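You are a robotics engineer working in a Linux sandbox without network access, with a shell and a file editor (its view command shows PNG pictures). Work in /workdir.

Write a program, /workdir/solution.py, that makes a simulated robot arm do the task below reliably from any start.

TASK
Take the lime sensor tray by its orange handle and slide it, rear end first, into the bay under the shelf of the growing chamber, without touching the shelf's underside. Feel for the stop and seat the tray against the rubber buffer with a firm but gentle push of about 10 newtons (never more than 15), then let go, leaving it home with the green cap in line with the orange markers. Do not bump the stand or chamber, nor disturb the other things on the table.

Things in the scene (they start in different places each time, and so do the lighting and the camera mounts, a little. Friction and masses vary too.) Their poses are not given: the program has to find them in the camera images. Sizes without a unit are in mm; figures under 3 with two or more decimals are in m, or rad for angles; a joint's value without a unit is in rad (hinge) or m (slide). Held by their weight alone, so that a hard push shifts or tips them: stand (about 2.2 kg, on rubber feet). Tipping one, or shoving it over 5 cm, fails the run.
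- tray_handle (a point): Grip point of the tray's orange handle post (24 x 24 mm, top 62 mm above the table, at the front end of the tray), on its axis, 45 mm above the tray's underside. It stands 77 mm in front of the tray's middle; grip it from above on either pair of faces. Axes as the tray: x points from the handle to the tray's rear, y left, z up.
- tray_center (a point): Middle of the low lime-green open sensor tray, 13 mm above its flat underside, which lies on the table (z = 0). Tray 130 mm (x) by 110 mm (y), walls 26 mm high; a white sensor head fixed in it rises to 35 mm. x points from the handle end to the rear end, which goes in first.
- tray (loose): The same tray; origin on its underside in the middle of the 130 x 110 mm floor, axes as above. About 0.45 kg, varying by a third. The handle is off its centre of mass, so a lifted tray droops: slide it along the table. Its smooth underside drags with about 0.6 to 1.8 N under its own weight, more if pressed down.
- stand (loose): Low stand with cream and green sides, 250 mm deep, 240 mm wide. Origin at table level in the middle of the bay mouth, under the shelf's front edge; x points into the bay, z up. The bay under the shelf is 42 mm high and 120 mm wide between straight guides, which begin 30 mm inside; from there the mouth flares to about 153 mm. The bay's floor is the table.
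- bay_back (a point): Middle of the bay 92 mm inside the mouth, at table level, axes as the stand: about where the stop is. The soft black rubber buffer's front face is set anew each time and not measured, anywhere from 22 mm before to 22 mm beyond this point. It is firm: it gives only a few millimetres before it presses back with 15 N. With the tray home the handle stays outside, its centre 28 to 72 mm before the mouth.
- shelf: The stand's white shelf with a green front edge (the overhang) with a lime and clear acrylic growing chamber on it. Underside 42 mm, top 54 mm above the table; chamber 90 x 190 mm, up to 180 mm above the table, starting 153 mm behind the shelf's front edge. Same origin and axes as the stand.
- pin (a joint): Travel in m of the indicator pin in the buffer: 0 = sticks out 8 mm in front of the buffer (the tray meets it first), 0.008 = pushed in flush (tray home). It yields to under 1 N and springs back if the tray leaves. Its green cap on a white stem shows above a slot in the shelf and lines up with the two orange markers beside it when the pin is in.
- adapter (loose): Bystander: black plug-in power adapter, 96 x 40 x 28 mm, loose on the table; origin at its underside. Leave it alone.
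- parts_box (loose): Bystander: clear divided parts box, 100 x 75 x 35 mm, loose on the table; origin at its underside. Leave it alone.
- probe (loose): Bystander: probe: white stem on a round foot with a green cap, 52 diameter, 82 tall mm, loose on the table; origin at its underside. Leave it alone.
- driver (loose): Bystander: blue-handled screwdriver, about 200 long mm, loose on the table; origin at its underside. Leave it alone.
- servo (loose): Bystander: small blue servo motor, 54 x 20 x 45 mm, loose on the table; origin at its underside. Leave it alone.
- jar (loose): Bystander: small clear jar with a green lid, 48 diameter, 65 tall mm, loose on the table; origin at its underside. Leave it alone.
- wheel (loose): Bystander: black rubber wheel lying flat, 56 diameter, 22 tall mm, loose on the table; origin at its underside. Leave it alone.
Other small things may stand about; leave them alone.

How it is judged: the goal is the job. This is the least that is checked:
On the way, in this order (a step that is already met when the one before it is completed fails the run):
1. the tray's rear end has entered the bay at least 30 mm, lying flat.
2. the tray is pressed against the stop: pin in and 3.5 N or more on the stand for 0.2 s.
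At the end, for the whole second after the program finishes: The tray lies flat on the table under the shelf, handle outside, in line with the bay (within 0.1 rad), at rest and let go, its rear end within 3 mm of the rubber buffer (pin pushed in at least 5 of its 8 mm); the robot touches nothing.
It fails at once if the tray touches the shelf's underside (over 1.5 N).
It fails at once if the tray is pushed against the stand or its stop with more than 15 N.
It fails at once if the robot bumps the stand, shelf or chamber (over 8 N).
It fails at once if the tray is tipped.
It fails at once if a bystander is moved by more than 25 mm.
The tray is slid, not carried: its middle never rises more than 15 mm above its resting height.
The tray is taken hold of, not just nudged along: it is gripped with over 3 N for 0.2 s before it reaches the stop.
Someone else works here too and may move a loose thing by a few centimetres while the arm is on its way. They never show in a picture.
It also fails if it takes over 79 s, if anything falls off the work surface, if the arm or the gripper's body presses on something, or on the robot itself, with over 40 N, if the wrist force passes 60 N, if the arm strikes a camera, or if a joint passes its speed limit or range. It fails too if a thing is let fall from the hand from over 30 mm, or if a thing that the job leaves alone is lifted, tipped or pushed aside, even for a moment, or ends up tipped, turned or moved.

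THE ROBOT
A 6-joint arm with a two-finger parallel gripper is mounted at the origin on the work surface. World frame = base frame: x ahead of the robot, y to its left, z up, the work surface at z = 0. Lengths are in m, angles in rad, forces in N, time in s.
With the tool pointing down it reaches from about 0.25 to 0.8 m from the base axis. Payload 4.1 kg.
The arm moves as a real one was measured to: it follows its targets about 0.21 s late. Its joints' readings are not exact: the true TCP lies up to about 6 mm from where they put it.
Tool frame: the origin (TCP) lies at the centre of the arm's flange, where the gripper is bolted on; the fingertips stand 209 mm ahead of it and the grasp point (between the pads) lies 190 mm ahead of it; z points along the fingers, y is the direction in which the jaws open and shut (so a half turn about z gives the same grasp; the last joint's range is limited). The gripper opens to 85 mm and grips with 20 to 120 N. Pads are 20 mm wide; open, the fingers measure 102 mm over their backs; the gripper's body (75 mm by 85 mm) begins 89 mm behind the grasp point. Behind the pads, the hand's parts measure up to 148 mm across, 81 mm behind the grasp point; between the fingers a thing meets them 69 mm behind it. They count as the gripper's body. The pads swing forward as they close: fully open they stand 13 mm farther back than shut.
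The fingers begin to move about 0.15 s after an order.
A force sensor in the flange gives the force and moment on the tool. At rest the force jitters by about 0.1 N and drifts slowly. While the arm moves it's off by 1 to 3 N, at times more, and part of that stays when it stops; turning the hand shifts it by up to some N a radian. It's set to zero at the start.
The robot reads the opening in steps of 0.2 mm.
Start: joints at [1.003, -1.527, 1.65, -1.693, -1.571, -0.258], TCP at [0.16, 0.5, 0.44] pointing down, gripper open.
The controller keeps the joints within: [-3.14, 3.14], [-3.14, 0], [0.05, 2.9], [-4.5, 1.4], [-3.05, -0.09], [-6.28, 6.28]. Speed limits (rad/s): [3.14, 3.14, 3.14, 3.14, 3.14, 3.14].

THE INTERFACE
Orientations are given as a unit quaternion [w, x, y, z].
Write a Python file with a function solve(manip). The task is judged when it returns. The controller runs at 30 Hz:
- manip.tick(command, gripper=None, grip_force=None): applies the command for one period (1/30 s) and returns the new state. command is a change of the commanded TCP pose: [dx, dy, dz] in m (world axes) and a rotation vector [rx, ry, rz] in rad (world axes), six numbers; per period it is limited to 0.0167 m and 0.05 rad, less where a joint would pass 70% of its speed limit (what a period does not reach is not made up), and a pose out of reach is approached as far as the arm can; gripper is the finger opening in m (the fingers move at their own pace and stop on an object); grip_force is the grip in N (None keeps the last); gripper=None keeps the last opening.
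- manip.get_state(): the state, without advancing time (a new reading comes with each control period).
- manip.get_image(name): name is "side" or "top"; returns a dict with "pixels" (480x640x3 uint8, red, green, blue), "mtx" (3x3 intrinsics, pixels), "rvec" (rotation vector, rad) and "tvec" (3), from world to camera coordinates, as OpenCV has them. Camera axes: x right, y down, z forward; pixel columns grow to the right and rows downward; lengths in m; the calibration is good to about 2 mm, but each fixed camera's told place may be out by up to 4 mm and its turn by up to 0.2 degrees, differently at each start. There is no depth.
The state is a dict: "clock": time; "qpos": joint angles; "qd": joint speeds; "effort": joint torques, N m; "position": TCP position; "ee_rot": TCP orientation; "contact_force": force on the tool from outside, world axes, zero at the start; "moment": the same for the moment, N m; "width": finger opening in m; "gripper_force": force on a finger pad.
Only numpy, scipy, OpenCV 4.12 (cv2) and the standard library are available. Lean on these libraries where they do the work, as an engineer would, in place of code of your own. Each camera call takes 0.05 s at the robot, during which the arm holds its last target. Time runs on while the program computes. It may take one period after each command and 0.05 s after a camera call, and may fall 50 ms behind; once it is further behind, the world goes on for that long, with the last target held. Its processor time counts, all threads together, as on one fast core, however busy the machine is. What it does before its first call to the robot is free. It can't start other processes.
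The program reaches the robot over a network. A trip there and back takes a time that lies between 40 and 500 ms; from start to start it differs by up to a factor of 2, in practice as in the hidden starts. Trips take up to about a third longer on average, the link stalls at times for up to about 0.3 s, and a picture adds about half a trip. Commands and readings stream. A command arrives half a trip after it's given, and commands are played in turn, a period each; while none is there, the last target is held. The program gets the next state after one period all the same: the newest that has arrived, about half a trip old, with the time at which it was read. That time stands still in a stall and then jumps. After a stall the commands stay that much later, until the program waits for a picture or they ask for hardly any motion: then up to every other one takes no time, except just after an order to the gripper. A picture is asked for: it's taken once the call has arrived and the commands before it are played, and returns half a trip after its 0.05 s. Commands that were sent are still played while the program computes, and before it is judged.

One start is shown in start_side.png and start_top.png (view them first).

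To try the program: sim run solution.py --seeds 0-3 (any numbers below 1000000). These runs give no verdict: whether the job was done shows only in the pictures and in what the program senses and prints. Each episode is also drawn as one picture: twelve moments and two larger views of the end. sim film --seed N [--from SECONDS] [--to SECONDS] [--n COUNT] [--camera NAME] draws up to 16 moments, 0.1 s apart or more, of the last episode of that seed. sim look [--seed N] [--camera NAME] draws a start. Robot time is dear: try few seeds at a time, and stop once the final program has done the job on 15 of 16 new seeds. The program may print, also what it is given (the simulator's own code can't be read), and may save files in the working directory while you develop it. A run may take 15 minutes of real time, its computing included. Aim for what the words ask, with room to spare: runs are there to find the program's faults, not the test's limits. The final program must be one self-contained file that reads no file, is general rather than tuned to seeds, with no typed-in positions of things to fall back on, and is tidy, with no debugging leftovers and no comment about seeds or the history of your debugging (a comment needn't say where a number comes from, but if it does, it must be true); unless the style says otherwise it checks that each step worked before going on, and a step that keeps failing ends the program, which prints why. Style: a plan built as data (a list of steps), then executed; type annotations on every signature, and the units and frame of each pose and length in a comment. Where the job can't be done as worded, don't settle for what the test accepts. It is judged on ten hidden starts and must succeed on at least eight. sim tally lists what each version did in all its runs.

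View /workdir/start_side.png

View /workdir/start_top.png

```bash
cd /workdir; ls -la; sim --help; sim run --help; sim look --help; sim film --help; python3 -V; nproc
```

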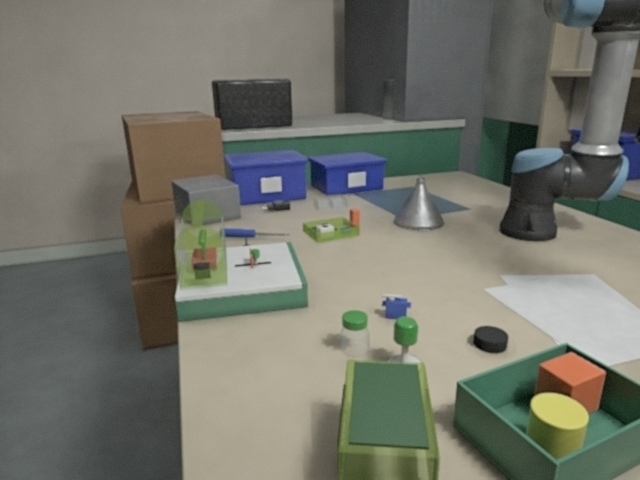

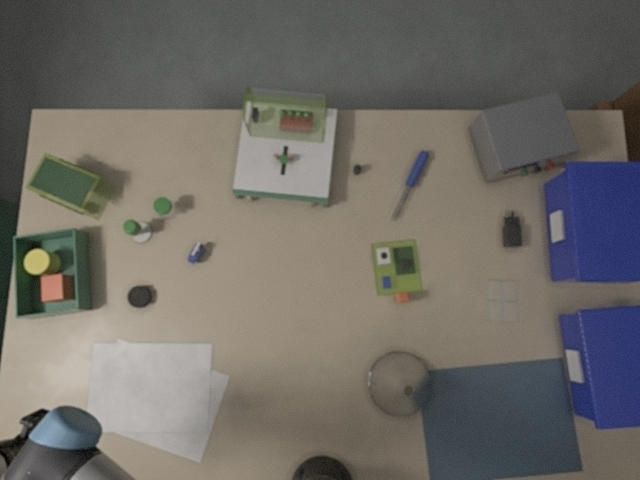

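```text
total 764
drwxr-xr-x  3 agent agent   4096 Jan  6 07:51 .
drwxr-xr-x 23 root  root    4096 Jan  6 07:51 ..
drwxr-xr-x  2 agent agent   4096 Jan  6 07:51 pics
-rw-r--r--  1 agent agent 369765 Jan  1  1970 start_side.png
-rw-r--r--  1 agent agent 393710 Jan  1  1970 start_top.png
usage: sim [-h] {run,look,film,tally} ...

positional arguments:
  {run,look,film,tally}

options:
  -h, --help            show this help message and exit
usage: sim run [-h] [--seeds SEEDS] [--film] program

positional arguments:
  program

options:
  -h, --help     show this help message and exit
  --seeds SEEDS
  --film
usage: sim look [-h] [--seed SEED] [--camera CAMERA]

options:
  -h, --help       show this help message and exit
  --seed SEED
  --camera CAMERA
usage: sim film [-h] [--seed SEED] [--from START] [--to STOP] [--n N]
                [--camera CAMERA]

options:
  -h, --help       show this help message and exit
  --seed SEED
  --from START
  --to STOP
  --n N
  --camera CAMERA
Python 3.13.15
4
```

```bash
cd /workdir; for s in 0 1 2 3; do sim look --seed $s; done; ls pics; sim tally; python3 -c "import cv2,scipy,numpy;print(cv2.__version__,scipy.__version__)"; python3 -c "import matplotlib"
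```

```text
picture: /workdir/pics/look_1.png
picture: /workdir/pics/look_2.png
picture: /workdir/pics/look_3.png
picture: /workdir/pics/look_4.png
look_1.png
look_2.png
look_3.png
look_4.png
no runs yet
4.12.0 1.16.1
Traceback (most recent call last):
  File "<string>", line 1, in <module>
    import matplotlib
ModuleNotFoundError: No module named 'matplotlib'
```

View /workdir/pics/look_1.png

View /workdir/pics/look_2.png

View /workdir/pics/look_3.png

View /workdir/pics/look_4.png

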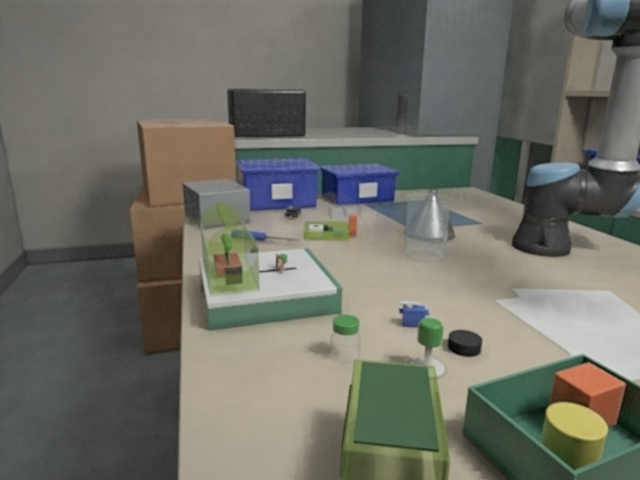

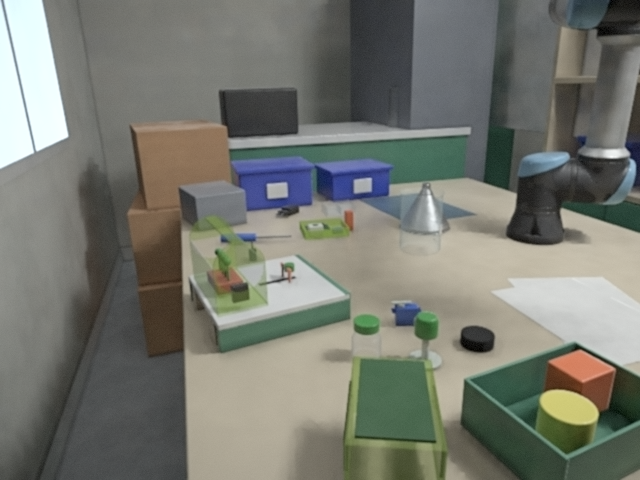

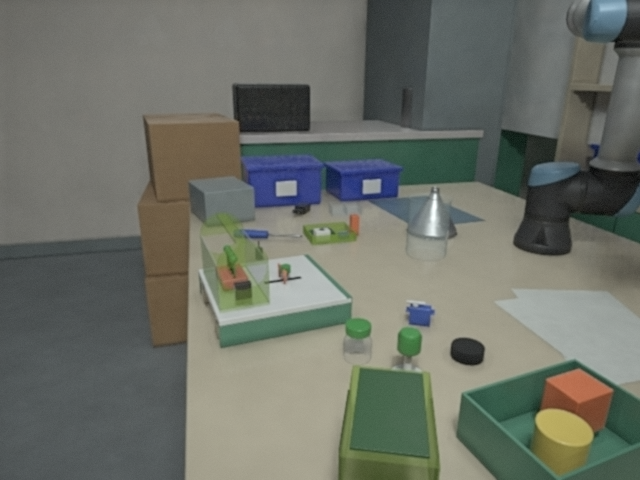

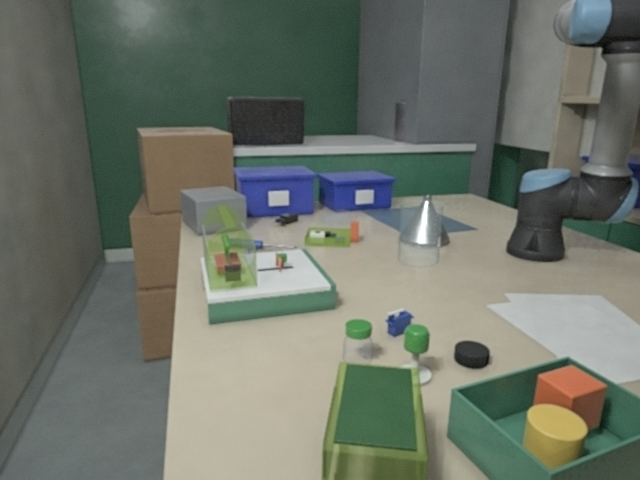

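```bash
cd /workdir; mkdir -p data; cat > cap.py <<'E'
import numpy as np, pickle, time, os
def solve(manip):
    s=manip.get_state(); print(s)
    d={'state':s}
    for n in ['top','side']:
        d[n]=[manip.get_image(n) for _ in range(3)]
        print(n,{k:v for k,v in d[n][0].items() if k!='pixels'}, manip.get_state()['clock'])
    f='data/cap_%d.pkl'%time.time_ns()
    pickle.dump(d,open(f,'wb')); print(f)
E
sim run cap.py --seeds 0-7; ls data pics
```

```text
seed 0: ran (2.29 s)
  peaks (forces smoothed over 0.04 s; joint_speed as a share of its limit): {'wrist_N': 0.03, 'joint_speed': 0.0}
  printed:
    {'clock': 0.0, 'qpos': array([ 1.0029  , -1.527108,  1.649604, -1.6932  , -1.5708  , -0.258108]), 'qd': array([ 0.00040274, -0.00019429, -0.00049497, -0.00057526, -0.00065168,
           -0.0003265 ]), 'effort': array([ 1.68692837e-02, -2.50496167e+01, -2.29867765e+01, -2.55040483e+00,
           -4.63232433e-03,  8.22318639e-03]), 'position': array([0.16005942, 0.50000991, 0.43966081]), 'ee_rot': array([ 1.85071899e-05,  8.07730476e-01,  5.89551928e-01, -4.23310323e-05]), 'contact_force': array([0., 0., 0.]), 'moment': array([-5.33934054e-05, -7.51262272e-04,  4.54446361e-04]), 'gripper_force': 0.0, 'width': 0.085478}
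    top {'mtx': array([[473.46989567,   0.        , 319.94738404],
           [  0.        , 473.46989567, 234.74934804],
           [  0.        ,   0.        ,   1.        ]]), 'rvec': array([ 2.11263054, -2.12466892,  0.21246429]), 'tvec': array([-0.00939948,  0.61709219,  1.07736238])} 0.4667
    side {'mtx': array([[473.8407852 ,   0.        , 323.01386304],
           [  0.        , 473.8407852 , 240.90775874],
           [  0.        ,   0.        ,   1.        ]]), 'rvec': array([ 0.30661352,  2.39219401, -1.73320245]), 'tvec': array([0.60156905, 0.01789003, 1.31351509])} 0.9583
    data/cap_1799221978147526445.pkl
seed 1: ran (1.98 s)
  peaks (forces smoothed over 0.04 s; joint_speed as a share of its limit): {'wrist_N': 0.03, 'joint_speed': 0.0}
  printed:
    {'clock': 0.0, 'qpos': array([ 1.0029  , -1.527096,  1.649604, -1.6932  , -1.5708  , -0.258096]), 'qd': array([-2.54579491e-05,  1.07567794e-04, -4.03640151e-04, -3.43315233e-04,
            5.39875005e-04,  2.13797622e-04]), 'effort': array([ 2.13208388e-02, -2.50765352e+01, -2.29766165e+01, -2.54735627e+00,
            1.80518095e-02,  1.91282788e-02]), 'position': array([0.16006121, 0.50001271, 0.43965471]), 'ee_rot': array([ 2.06905669e-05,  8.07734013e-01,  5.89547082e-01, -4.79196576e-05]), 'contact_force': array([0., 0., 0.]), 'moment': array([0.00870756, 0.0058047 , 0.0032811 ]), 'gripper_force': 0.0, 'width': 0.085478}
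    top {'mtx': array([[473.46989567,   0.        , 319.94738404],
           [  0.        , 473.46989567, 234.74934804],
           [  0.        ,   0.        ,   1.        ]]), 'rvec': array([ 2.06724859, -2.15699163,  0.21399882]), 'tvec': array([0.02398241, 0.61321221, 1.0991083 ])} 0.325
    side {'mtx': array([[473.8407852 ,   0.        , 323.01386304],
           [  0.        , 473.8407852 , 240.90775874],
           [  0.        ,   0.        ,   1.        ]]), 'rvec': array([ 0.36564304,  2.41027796, -1.73822982]), 'tvec': array([ 0.59269776, -0.01153743,  1.33359012])} 0.6667
    data/cap_1799221978017918684.pkl
seed 2: ran (2.0 s)
  peaks (forces smoothed over 0.04 s; joint_speed as a share of its limit): {'wrist_N': 0.03, 'joint_speed': 0.0}
  printed:
    {'clock': 0.0, 'qpos': array([ 1.002912, -1.527096,  1.649604, -1.6932  , -1.5708  , -0.258096]), 'qd': array([-1.02676449e-04, -2.79039888e-04,  5.18900652e-04, -9.41292044e-05,
            2.39836091e-04, -7.81809303e-04]), 'effort': array([ 1.69430284e-02, -2.50946301e+01, -2.29875787e+01, -2.55081406e+00,
           -2.76965263e-03, -1.47749600e-02]), 'position': array([0.16005521, 0.50001463, 0.43965471]), 'ee_rot': array([ 2.06908544e-05,  8.07730476e-01,  5.89551928e-01, -4.79195334e-05]), 'contact_force': array([0., 0., 0.]), 'moment': array([-0.00013367,  0.00126502,  0.00095394]), 'gripper_force': 0.0, 'width': 0.085478}
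    top {'mtx': array([[473.46989567,   0.        , 319.94738404],
           [  0.        , 473.46989567, 234.74934804],
           [  0.        ,   0.        ,   1.        ]]), 'rvec': array([ 2.14479545, -2.11266525,  0.24171769]), 'tvec': array([-0.0218134 ,  0.61794068,  1.1050216 ])} 0.3333
    side {'mtx': array([[473.8407852 ,   0.        , 323.01386304],
           [  0.        , 473.8407852 , 240.90775874],
           [  0.        ,   0.        ,   1.        ]]), 'rvec': array([ 0.30687084,  2.4289888 , -1.7144183 ]), 'tvec': array([0.6126325 , 0.00923486, 1.3308374 ])} 0.675
    data/cap_1799221977495326423.pkl
seed 3: ran (2.09 s)
  peaks (forces smoothed over 0.04 s; joint_speed as a share of its limit): {'wrist_N': 0.03, 'joint_speed': 0.0}
  printed:
    {'clock': 0.0, 'qpos': array([ 1.0029  , -1.527096,  1.649604, -1.6932  , -1.570788, -0.258096]), 'qd': array([-2.04652013e-04,  3.07798169e-04,  1.92896615e-04,  2.91322454e-05,
           -2.57692536e-04, -6.36395491e-04]), 'effort': array([-2.38162682e-04, -2.51250314e+01, -2.29922034e+01, -2.52778374e+00,
            6.91725578e-03, -2.93182116e-03]), 'position': array([0.16006019, 0.50001336, 0.43965471]), 'ee_rot': array([ 1.51018305e-05,  8.07734013e-01,  5.89547082e-01, -5.01027806e-05]), 'contact_force': array([0., 0., 0.]), 'moment': array([-0.00685498,  0.00107368,  0.00522572]), 'gripper_force': 0.0, 'width': 0.085478}
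    top {'mtx': array([[473.46989567,   0.        , 319.94738404],
           [  0.        , 473.46989567, 234.74934804],
           [  0.        ,   0.        ,   1.        ]]), 'rvec': array([ 2.15168203, -2.10403913,  0.17199227]), 'tvec': array([9.91738974e-04, 6.00316462e-01, 1.11886723e+00])} 0.375
    side {'mtx': array([[473.8407852 ,   0.        , 323.01386304],
           [  0.        , 473.8407852 , 240.90775874],
           [  0.        ,   0.        ,   1.        ]]), 'rvec': array([ 0.3078659 ,  2.37989804, -1.76461918]), 'tvec': array([0.58636424, 0.03511584, 1.323362  ])} 0.7667
    data/cap_1799221978128054442.pkl
seed 4: ran (2.26 s)
  peaks (forces smoothed over 0.04 s; joint_speed as a share of its limit): {'wrist_N': 0.03, 'joint_speed': 0.0}
  printed:
    {'clock': 0.0, 'qpos': array([ 1.0029  , -1.527096,  1.649604, -1.6932  , -1.5708  , -0.258096]), 'qd': array([ 2.54245391e-05,  1.45042360e-04, -5.09965657e-05, -5.93942658e-04,
           -4.21165275e-04, -1.79201498e-04]), 'effort': array([ 1.33630328e-02, -2.51105576e+01, -2.29922953e+01, -2.54267346e+00,
           -2.11280348e-02, -1.12213415e-02]), 'position': array([0.16006121, 0.50001271, 0.43965471]), 'ee_rot': array([ 2.06905669e-05,  8.07734013e-01,  5.89547082e-01, -4.79196576e-05]), 'contact_force': array([0., 0., 0.]), 'moment': array([ 0.00121602, -0.00227436,  0.01064289]), 'gripper_force': 0.0, 'width': 0.085478}
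    top {'mtx': array([[473.46989567,   0.        , 319.94738404],
           [  0.        , 473.46989567, 234.74934804],
           [  0.        ,   0.        ,   1.        ]]), 'rvec': array([ 2.20537928, -2.00589641,  0.2120164 ]), 'tvec': array([-0.05009701,  0.61787556,  1.09854555])} 0.45
    side {'mtx': array([[473.8407852 ,   0.        , 323.01386304],
           [  0.        , 473.8407852 , 240.90775874],
           [  0.        ,   0.        ,   1.        ]]), 'rvec': array([ 0.36582119,  2.38650943, -1.70705451]), 'tvec': array([0.5724907 , 0.01609847, 1.33618724])} 0.925
    data/cap_1799221984786740597.pkl
seed 5: ran (2.12 s)
  peaks (forces smoothed over 0.04 s; joint_speed as a share of its limit): {'wrist_N': 0.03, 'joint_speed': 0.0}
  printed:
    {'clock': 0.0, 'qpos': array([ 1.0029  , -1.527108,  1.649604, -1.693212, -1.5708  , -0.258108]), 'qd': array([ 2.61359874e-04,  6.51919576e-04, -1.76753687e-04, -8.70216239e-04,
            5.54766538e-05, -3.36232061e-04]), 'effort': array([ 1.53935405e-02, -2.51481810e+01, -2.30128564e+01, -2.53321196e+00,
           -2.66376249e-02,  9.56903078e-03]), 'position': array([0.16006007, 0.50001092, 0.43966201]), 'ee_rot': array([ 1.63241004e-05,  8.07730476e-01,  5.89551929e-01, -3.67422829e-05]), 'contact_force': array([0., 0., 0.]), 'moment': array([-0.01024262, -0.00360244, -0.00087384]), 'gripper_force': 0.0, 'width': 0.085478}
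    top {'mtx': array([[473.46989567,   0.        , 319.94738404],
           [  0.        , 473.46989567, 234.74934804],
           [  0.        ,   0.        ,   1.        ]]), 'rvec': array([ 2.11429739, -2.14205589,  0.22402452]), 'tvec': array([-0.00173167,  0.60889053,  1.09473383])} 0.3833
    side {'mtx': array([[473.8407852 ,   0.        , 323.01386304],
           [  0.        , 473.8407852 , 240.90775874],
           [  0.        ,   0.        ,   1.        ]]), 'rvec': array([ 0.35450711,  2.40356153, -1.76009125]), 'tvec': array([0.59122564, 0.0129934 , 1.32196839])} 0.7917
    data/cap_1799221985465516752.pkl
seed 6: ran (2.16 s)
  peaks (forces smoothed over 0.04 s; joint_speed as a share of its limit): {'wrist_N': 0.03, 'joint_speed': 0.0}
  printed:
    {'clock': 0.0, 'qpos': array([ 1.0029  , -1.527108,  1.649604, -1.6932  , -1.570812, -0.258096]), 'qd': array([-0.00024165,  0.00053228,  0.00017075, -0.00064283, -0.00033374,
           -0.00013301]), 'effort': array([ 6.97974038e-03, -2.51127242e+01, -2.29889369e+01, -2.52343621e+00,
            1.68763300e-02,  9.19126935e-03]), 'position': array([0.16006043, 0.50000927, 0.43966081]), 'ee_rot': array([ 2.40961802e-05,  8.07734013e-01,  5.89547082e-01, -4.01477982e-05]), 'contact_force': array([0., 0., 0.]), 'moment': array([ 0.00126688, -0.00685453,  0.00472645]), 'gripper_force': 0.0, 'width': 0.085478}
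    top {'mtx': array([[473.46989567,   0.        , 319.94738404],
           [  0.        , 473.46989567, 234.74934804],
           [  0.        ,   0.        ,   1.        ]]), 'rvec': array([ 2.13697511, -2.1165322 ,  0.19176615]), 'tvec': array([-0.01903826,  0.62305038,  1.09782149])} 0.4083
    side {'mtx': array([[473.8407852 ,   0.        , 323.01386304],
           [  0.        , 473.8407852 , 240.90775874],
           [  0.        ,   0.        ,   1.        ]]), 'rvec': array([ 0.31892995,  2.36835587, -1.73674277]), 'tvec': array([0.57855068, 0.04520043, 1.32776441])} 0.825
    data/cap_1799221985540673203.pkl
seed 7: ran (2.13 s)
  peaks (forces smoothed over 0.04 s; joint_speed as a share of its limit): {'wrist_N': 0.03, 'joint_speed': 0.0}
  printed:
    {'clock': 0.0, 'qpos': array([ 1.0029  , -1.527096,  1.649604, -1.693212, -1.5708  , -0.258108]), 'qd': array([-1.53821756e-04,  2.18030020e-05,  1.57848716e-04, -2.61778485e-04,
            3.78082321e-04, -6.84427293e-04]), 'effort': array([ 1.28300026e-02, -2.50895798e+01, -2.30055754e+01, -2.50385922e+00,
           -1.84989678e-02, -2.85359539e-02]), 'position': array([0.16006185, 0.50001372, 0.43965591]), 'ee_rot': array([ 1.85071899e-05,  8.07730476e-01,  5.89551928e-01, -4.23310323e-05]), 'contact_force': array([0., 0., 0.]), 'moment': array([ 0.00807754, -0.00281549, -0.00745803]), 'gripper_force': 0.0, 'width': 0.085478}
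    top {'mtx': array([[473.46989567,   0.        , 319.94738404],
           [  0.        , 473.46989567, 234.74934804],
           [  0.        ,   0.        ,   1.        ]]), 'rvec': array([ 2.22334678, -1.9867993 ,  0.21609254]), 'tvec': array([-0.05718376,  0.6121151 ,  1.07894017])} 0.3917
    side {'mtx': array([[473.8407852 ,   0.        , 323.01386304],
           [  0.        , 473.8407852 , 240.90775874],
           [  0.        ,   0.        ,   1.        ]]), 'rvec': array([ 0.37876757,  2.4282184 , -1.71525979]), 'tvec': array([ 0.57743984, -0.03074388,  1.3143869 ])} 0.8
    data/cap_1799221985900958224.pkl
8 run
data:
cap_1799221977495326423.pkl
cap_1799221978017918684.pkl
cap_1799221978128054442.pkl
cap_1799221978147526445.pkl
cap_1799221984786740597.pkl
cap_1799221985465516752.pkl
cap_1799221985540673203.pkl
cap_1799221985900958224.pkl

pics:
look_1.png
look_2.png
look_3.png
look_4.png
```

```bash
cd /workdir; cd data; i=0; for f in 978147526445 978017918684 977495326423 978128054442 984786740597 985465516752 985540673203 985900958224; do mv cap_1799221$f.pkl s$i.pkl; i=$((i+1)); done; cd ..
cat > util.py <<'E'
import numpy as np, cv2, pickle
def load(i): return pickle.load(open(f'data/s{i}.pkl','rb'))
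def proj(im,P):
    return cv2.projectPoints(np.asarray(P,float).reshape(-1,3),im['rvec'],im['tvec'],im['mtx'],None)[0].reshape(-1,2)
def ortho(im,z,x0,x1,y0,y1,res,pix=None):
    xs=np.arange(x1,x0,-res); ys=np.arange(y1,y0,-res)
    Y,X=np.meshgrid(ys,xs)
    R=cv2.Rodrigues(im['rvec'])[0]
    P=np.stack([X,Y,np.full_like(X,z)],-1)@R.T+im['tvec']
    uv=P@im['mtx'].T; uv=(uv[...,:2]/uv[...,2:]).astype(np.float32)
    return cv2.remap(im['pixels'] if pix is None else pix,uv[...,0],uv[...,1],cv2.INTER_CUBIC)
def save(n,a): cv2.imwrite(n,np.ascontiguousarray(a[...,::-1]) if a.ndim==3 else a)
E
python3 -c "
from util import *
t=[load(i)['top'][0]['pixels'] for i in range(8)]
save('a.png',np.vstack([np.hstack(t[0:2]),np.hstack(t[2:4])]))
save('b.png',np.vstack([np.hstack(t[4:6]),np.hstack(t[6:8])]))
for c in ['top','side']:
  im=load(0)[c][0]; R=cv2.Rodrigues(im['rvec'])[0]; print(-R.T@im['tvec'],R[2])
d=load(0)['top']; print(np.std(d[0]['pixels'].astype(float)-d[1]['pixels'])/1.41)
o=[ortho({**load(i)['top'][0]},0.03,0.3,0.95,-0.4,0.35,0.001) for i in range(4)]
save('c.png',np.vstack([np.hstack(o[0:2]),np.hstack(o[2:4])]))
"
```

View /workdir/a.png

View /workdir/b.png

View /workdir/c.png

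```text
[ 0.39363996 -0.00954316  1.17752168] [ 0.19621159 -0.00295344 -0.98055713]
[0.91664801 1.03792134 0.41231418] [-0.25718636 -0.91556743 -0.3091787 ]
2.1858887398466753
```

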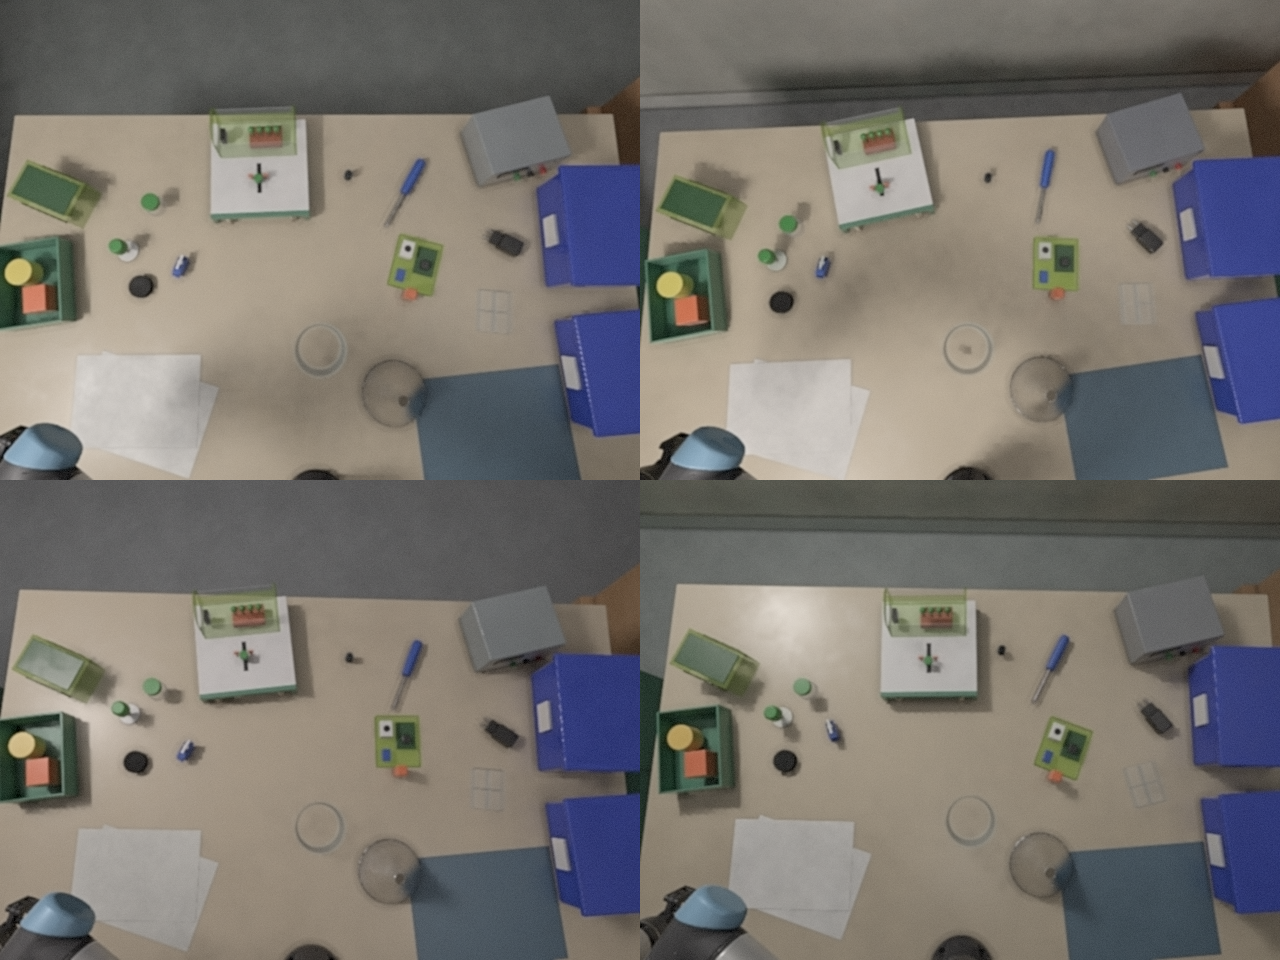

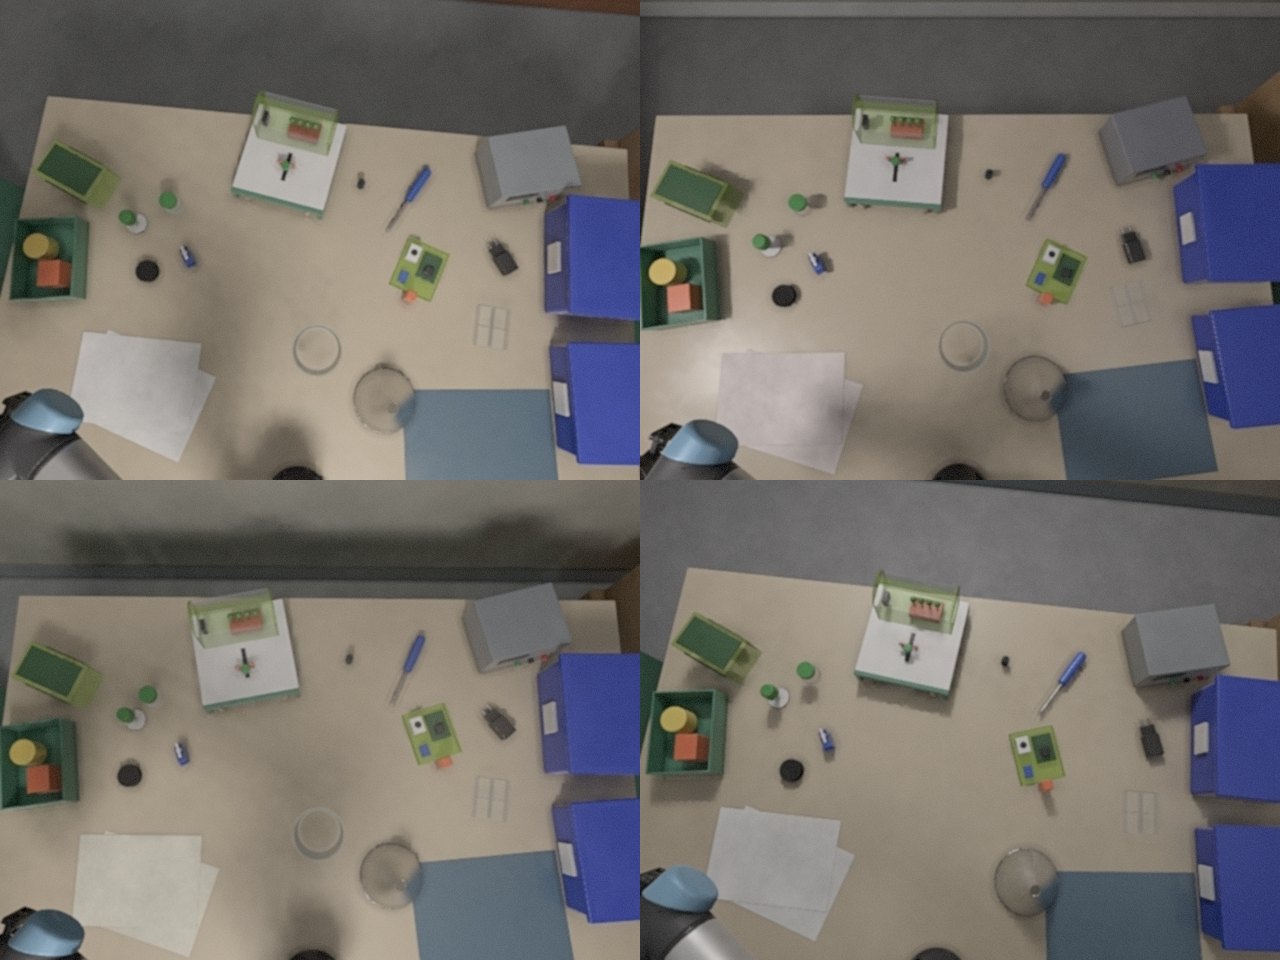

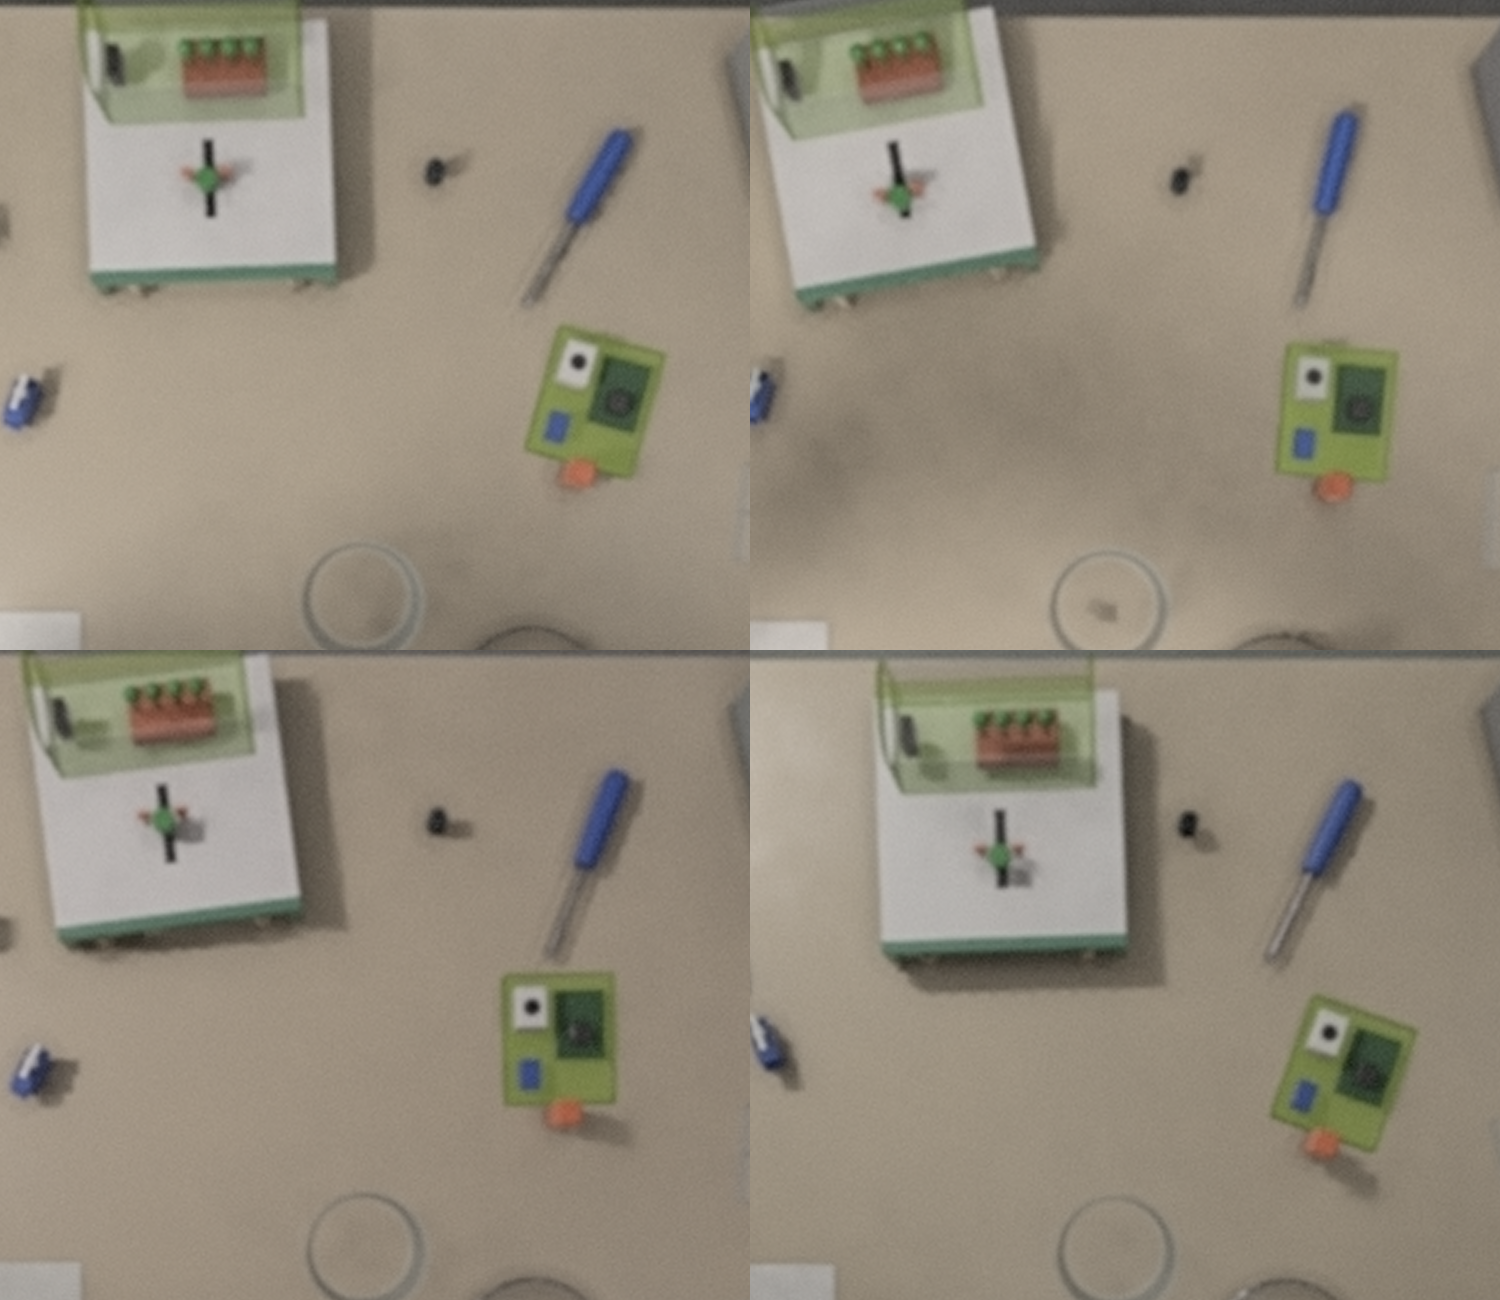

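```bash
cd /workdir; python3 -c "
from util import *
def avg(i,c): return np.mean([x['pixels'] for x in load(i)[c]],0).astype(np.uint8)
o=[ortho(load(i)['top'][0],0.026,0.44,0.66,-0.34,-0.12,0.0006,avg(i,'top')) for i in range(8)]
save('a.png',np.vstack([np.hstack(o[0:4]),np.hstack(o[4:8])]))
o=[ortho(load(i)['top'][0],0.054,0.6,0.96,-0.05,0.31,0.0006,avg(i,'top')) for i in [0,1,4,7]]
save('b.png',np.vstack([np.hstack(o[0:2]),np.hstack(o[2:4])]))
o=[cv2.resize(avg(i,'side')[180:350,170:400],None,fx=3.3,fy=3.3,interpolation=cv2.INTER_CUBIC) for i in [0,1,4,7]]
save('c.png',np.vstack([np.hstack(o[0:2]),np.hstack(o[2:4])]))
"
```

View /workdir/a.png

View /workdir/b.png

View /workdir/c.png

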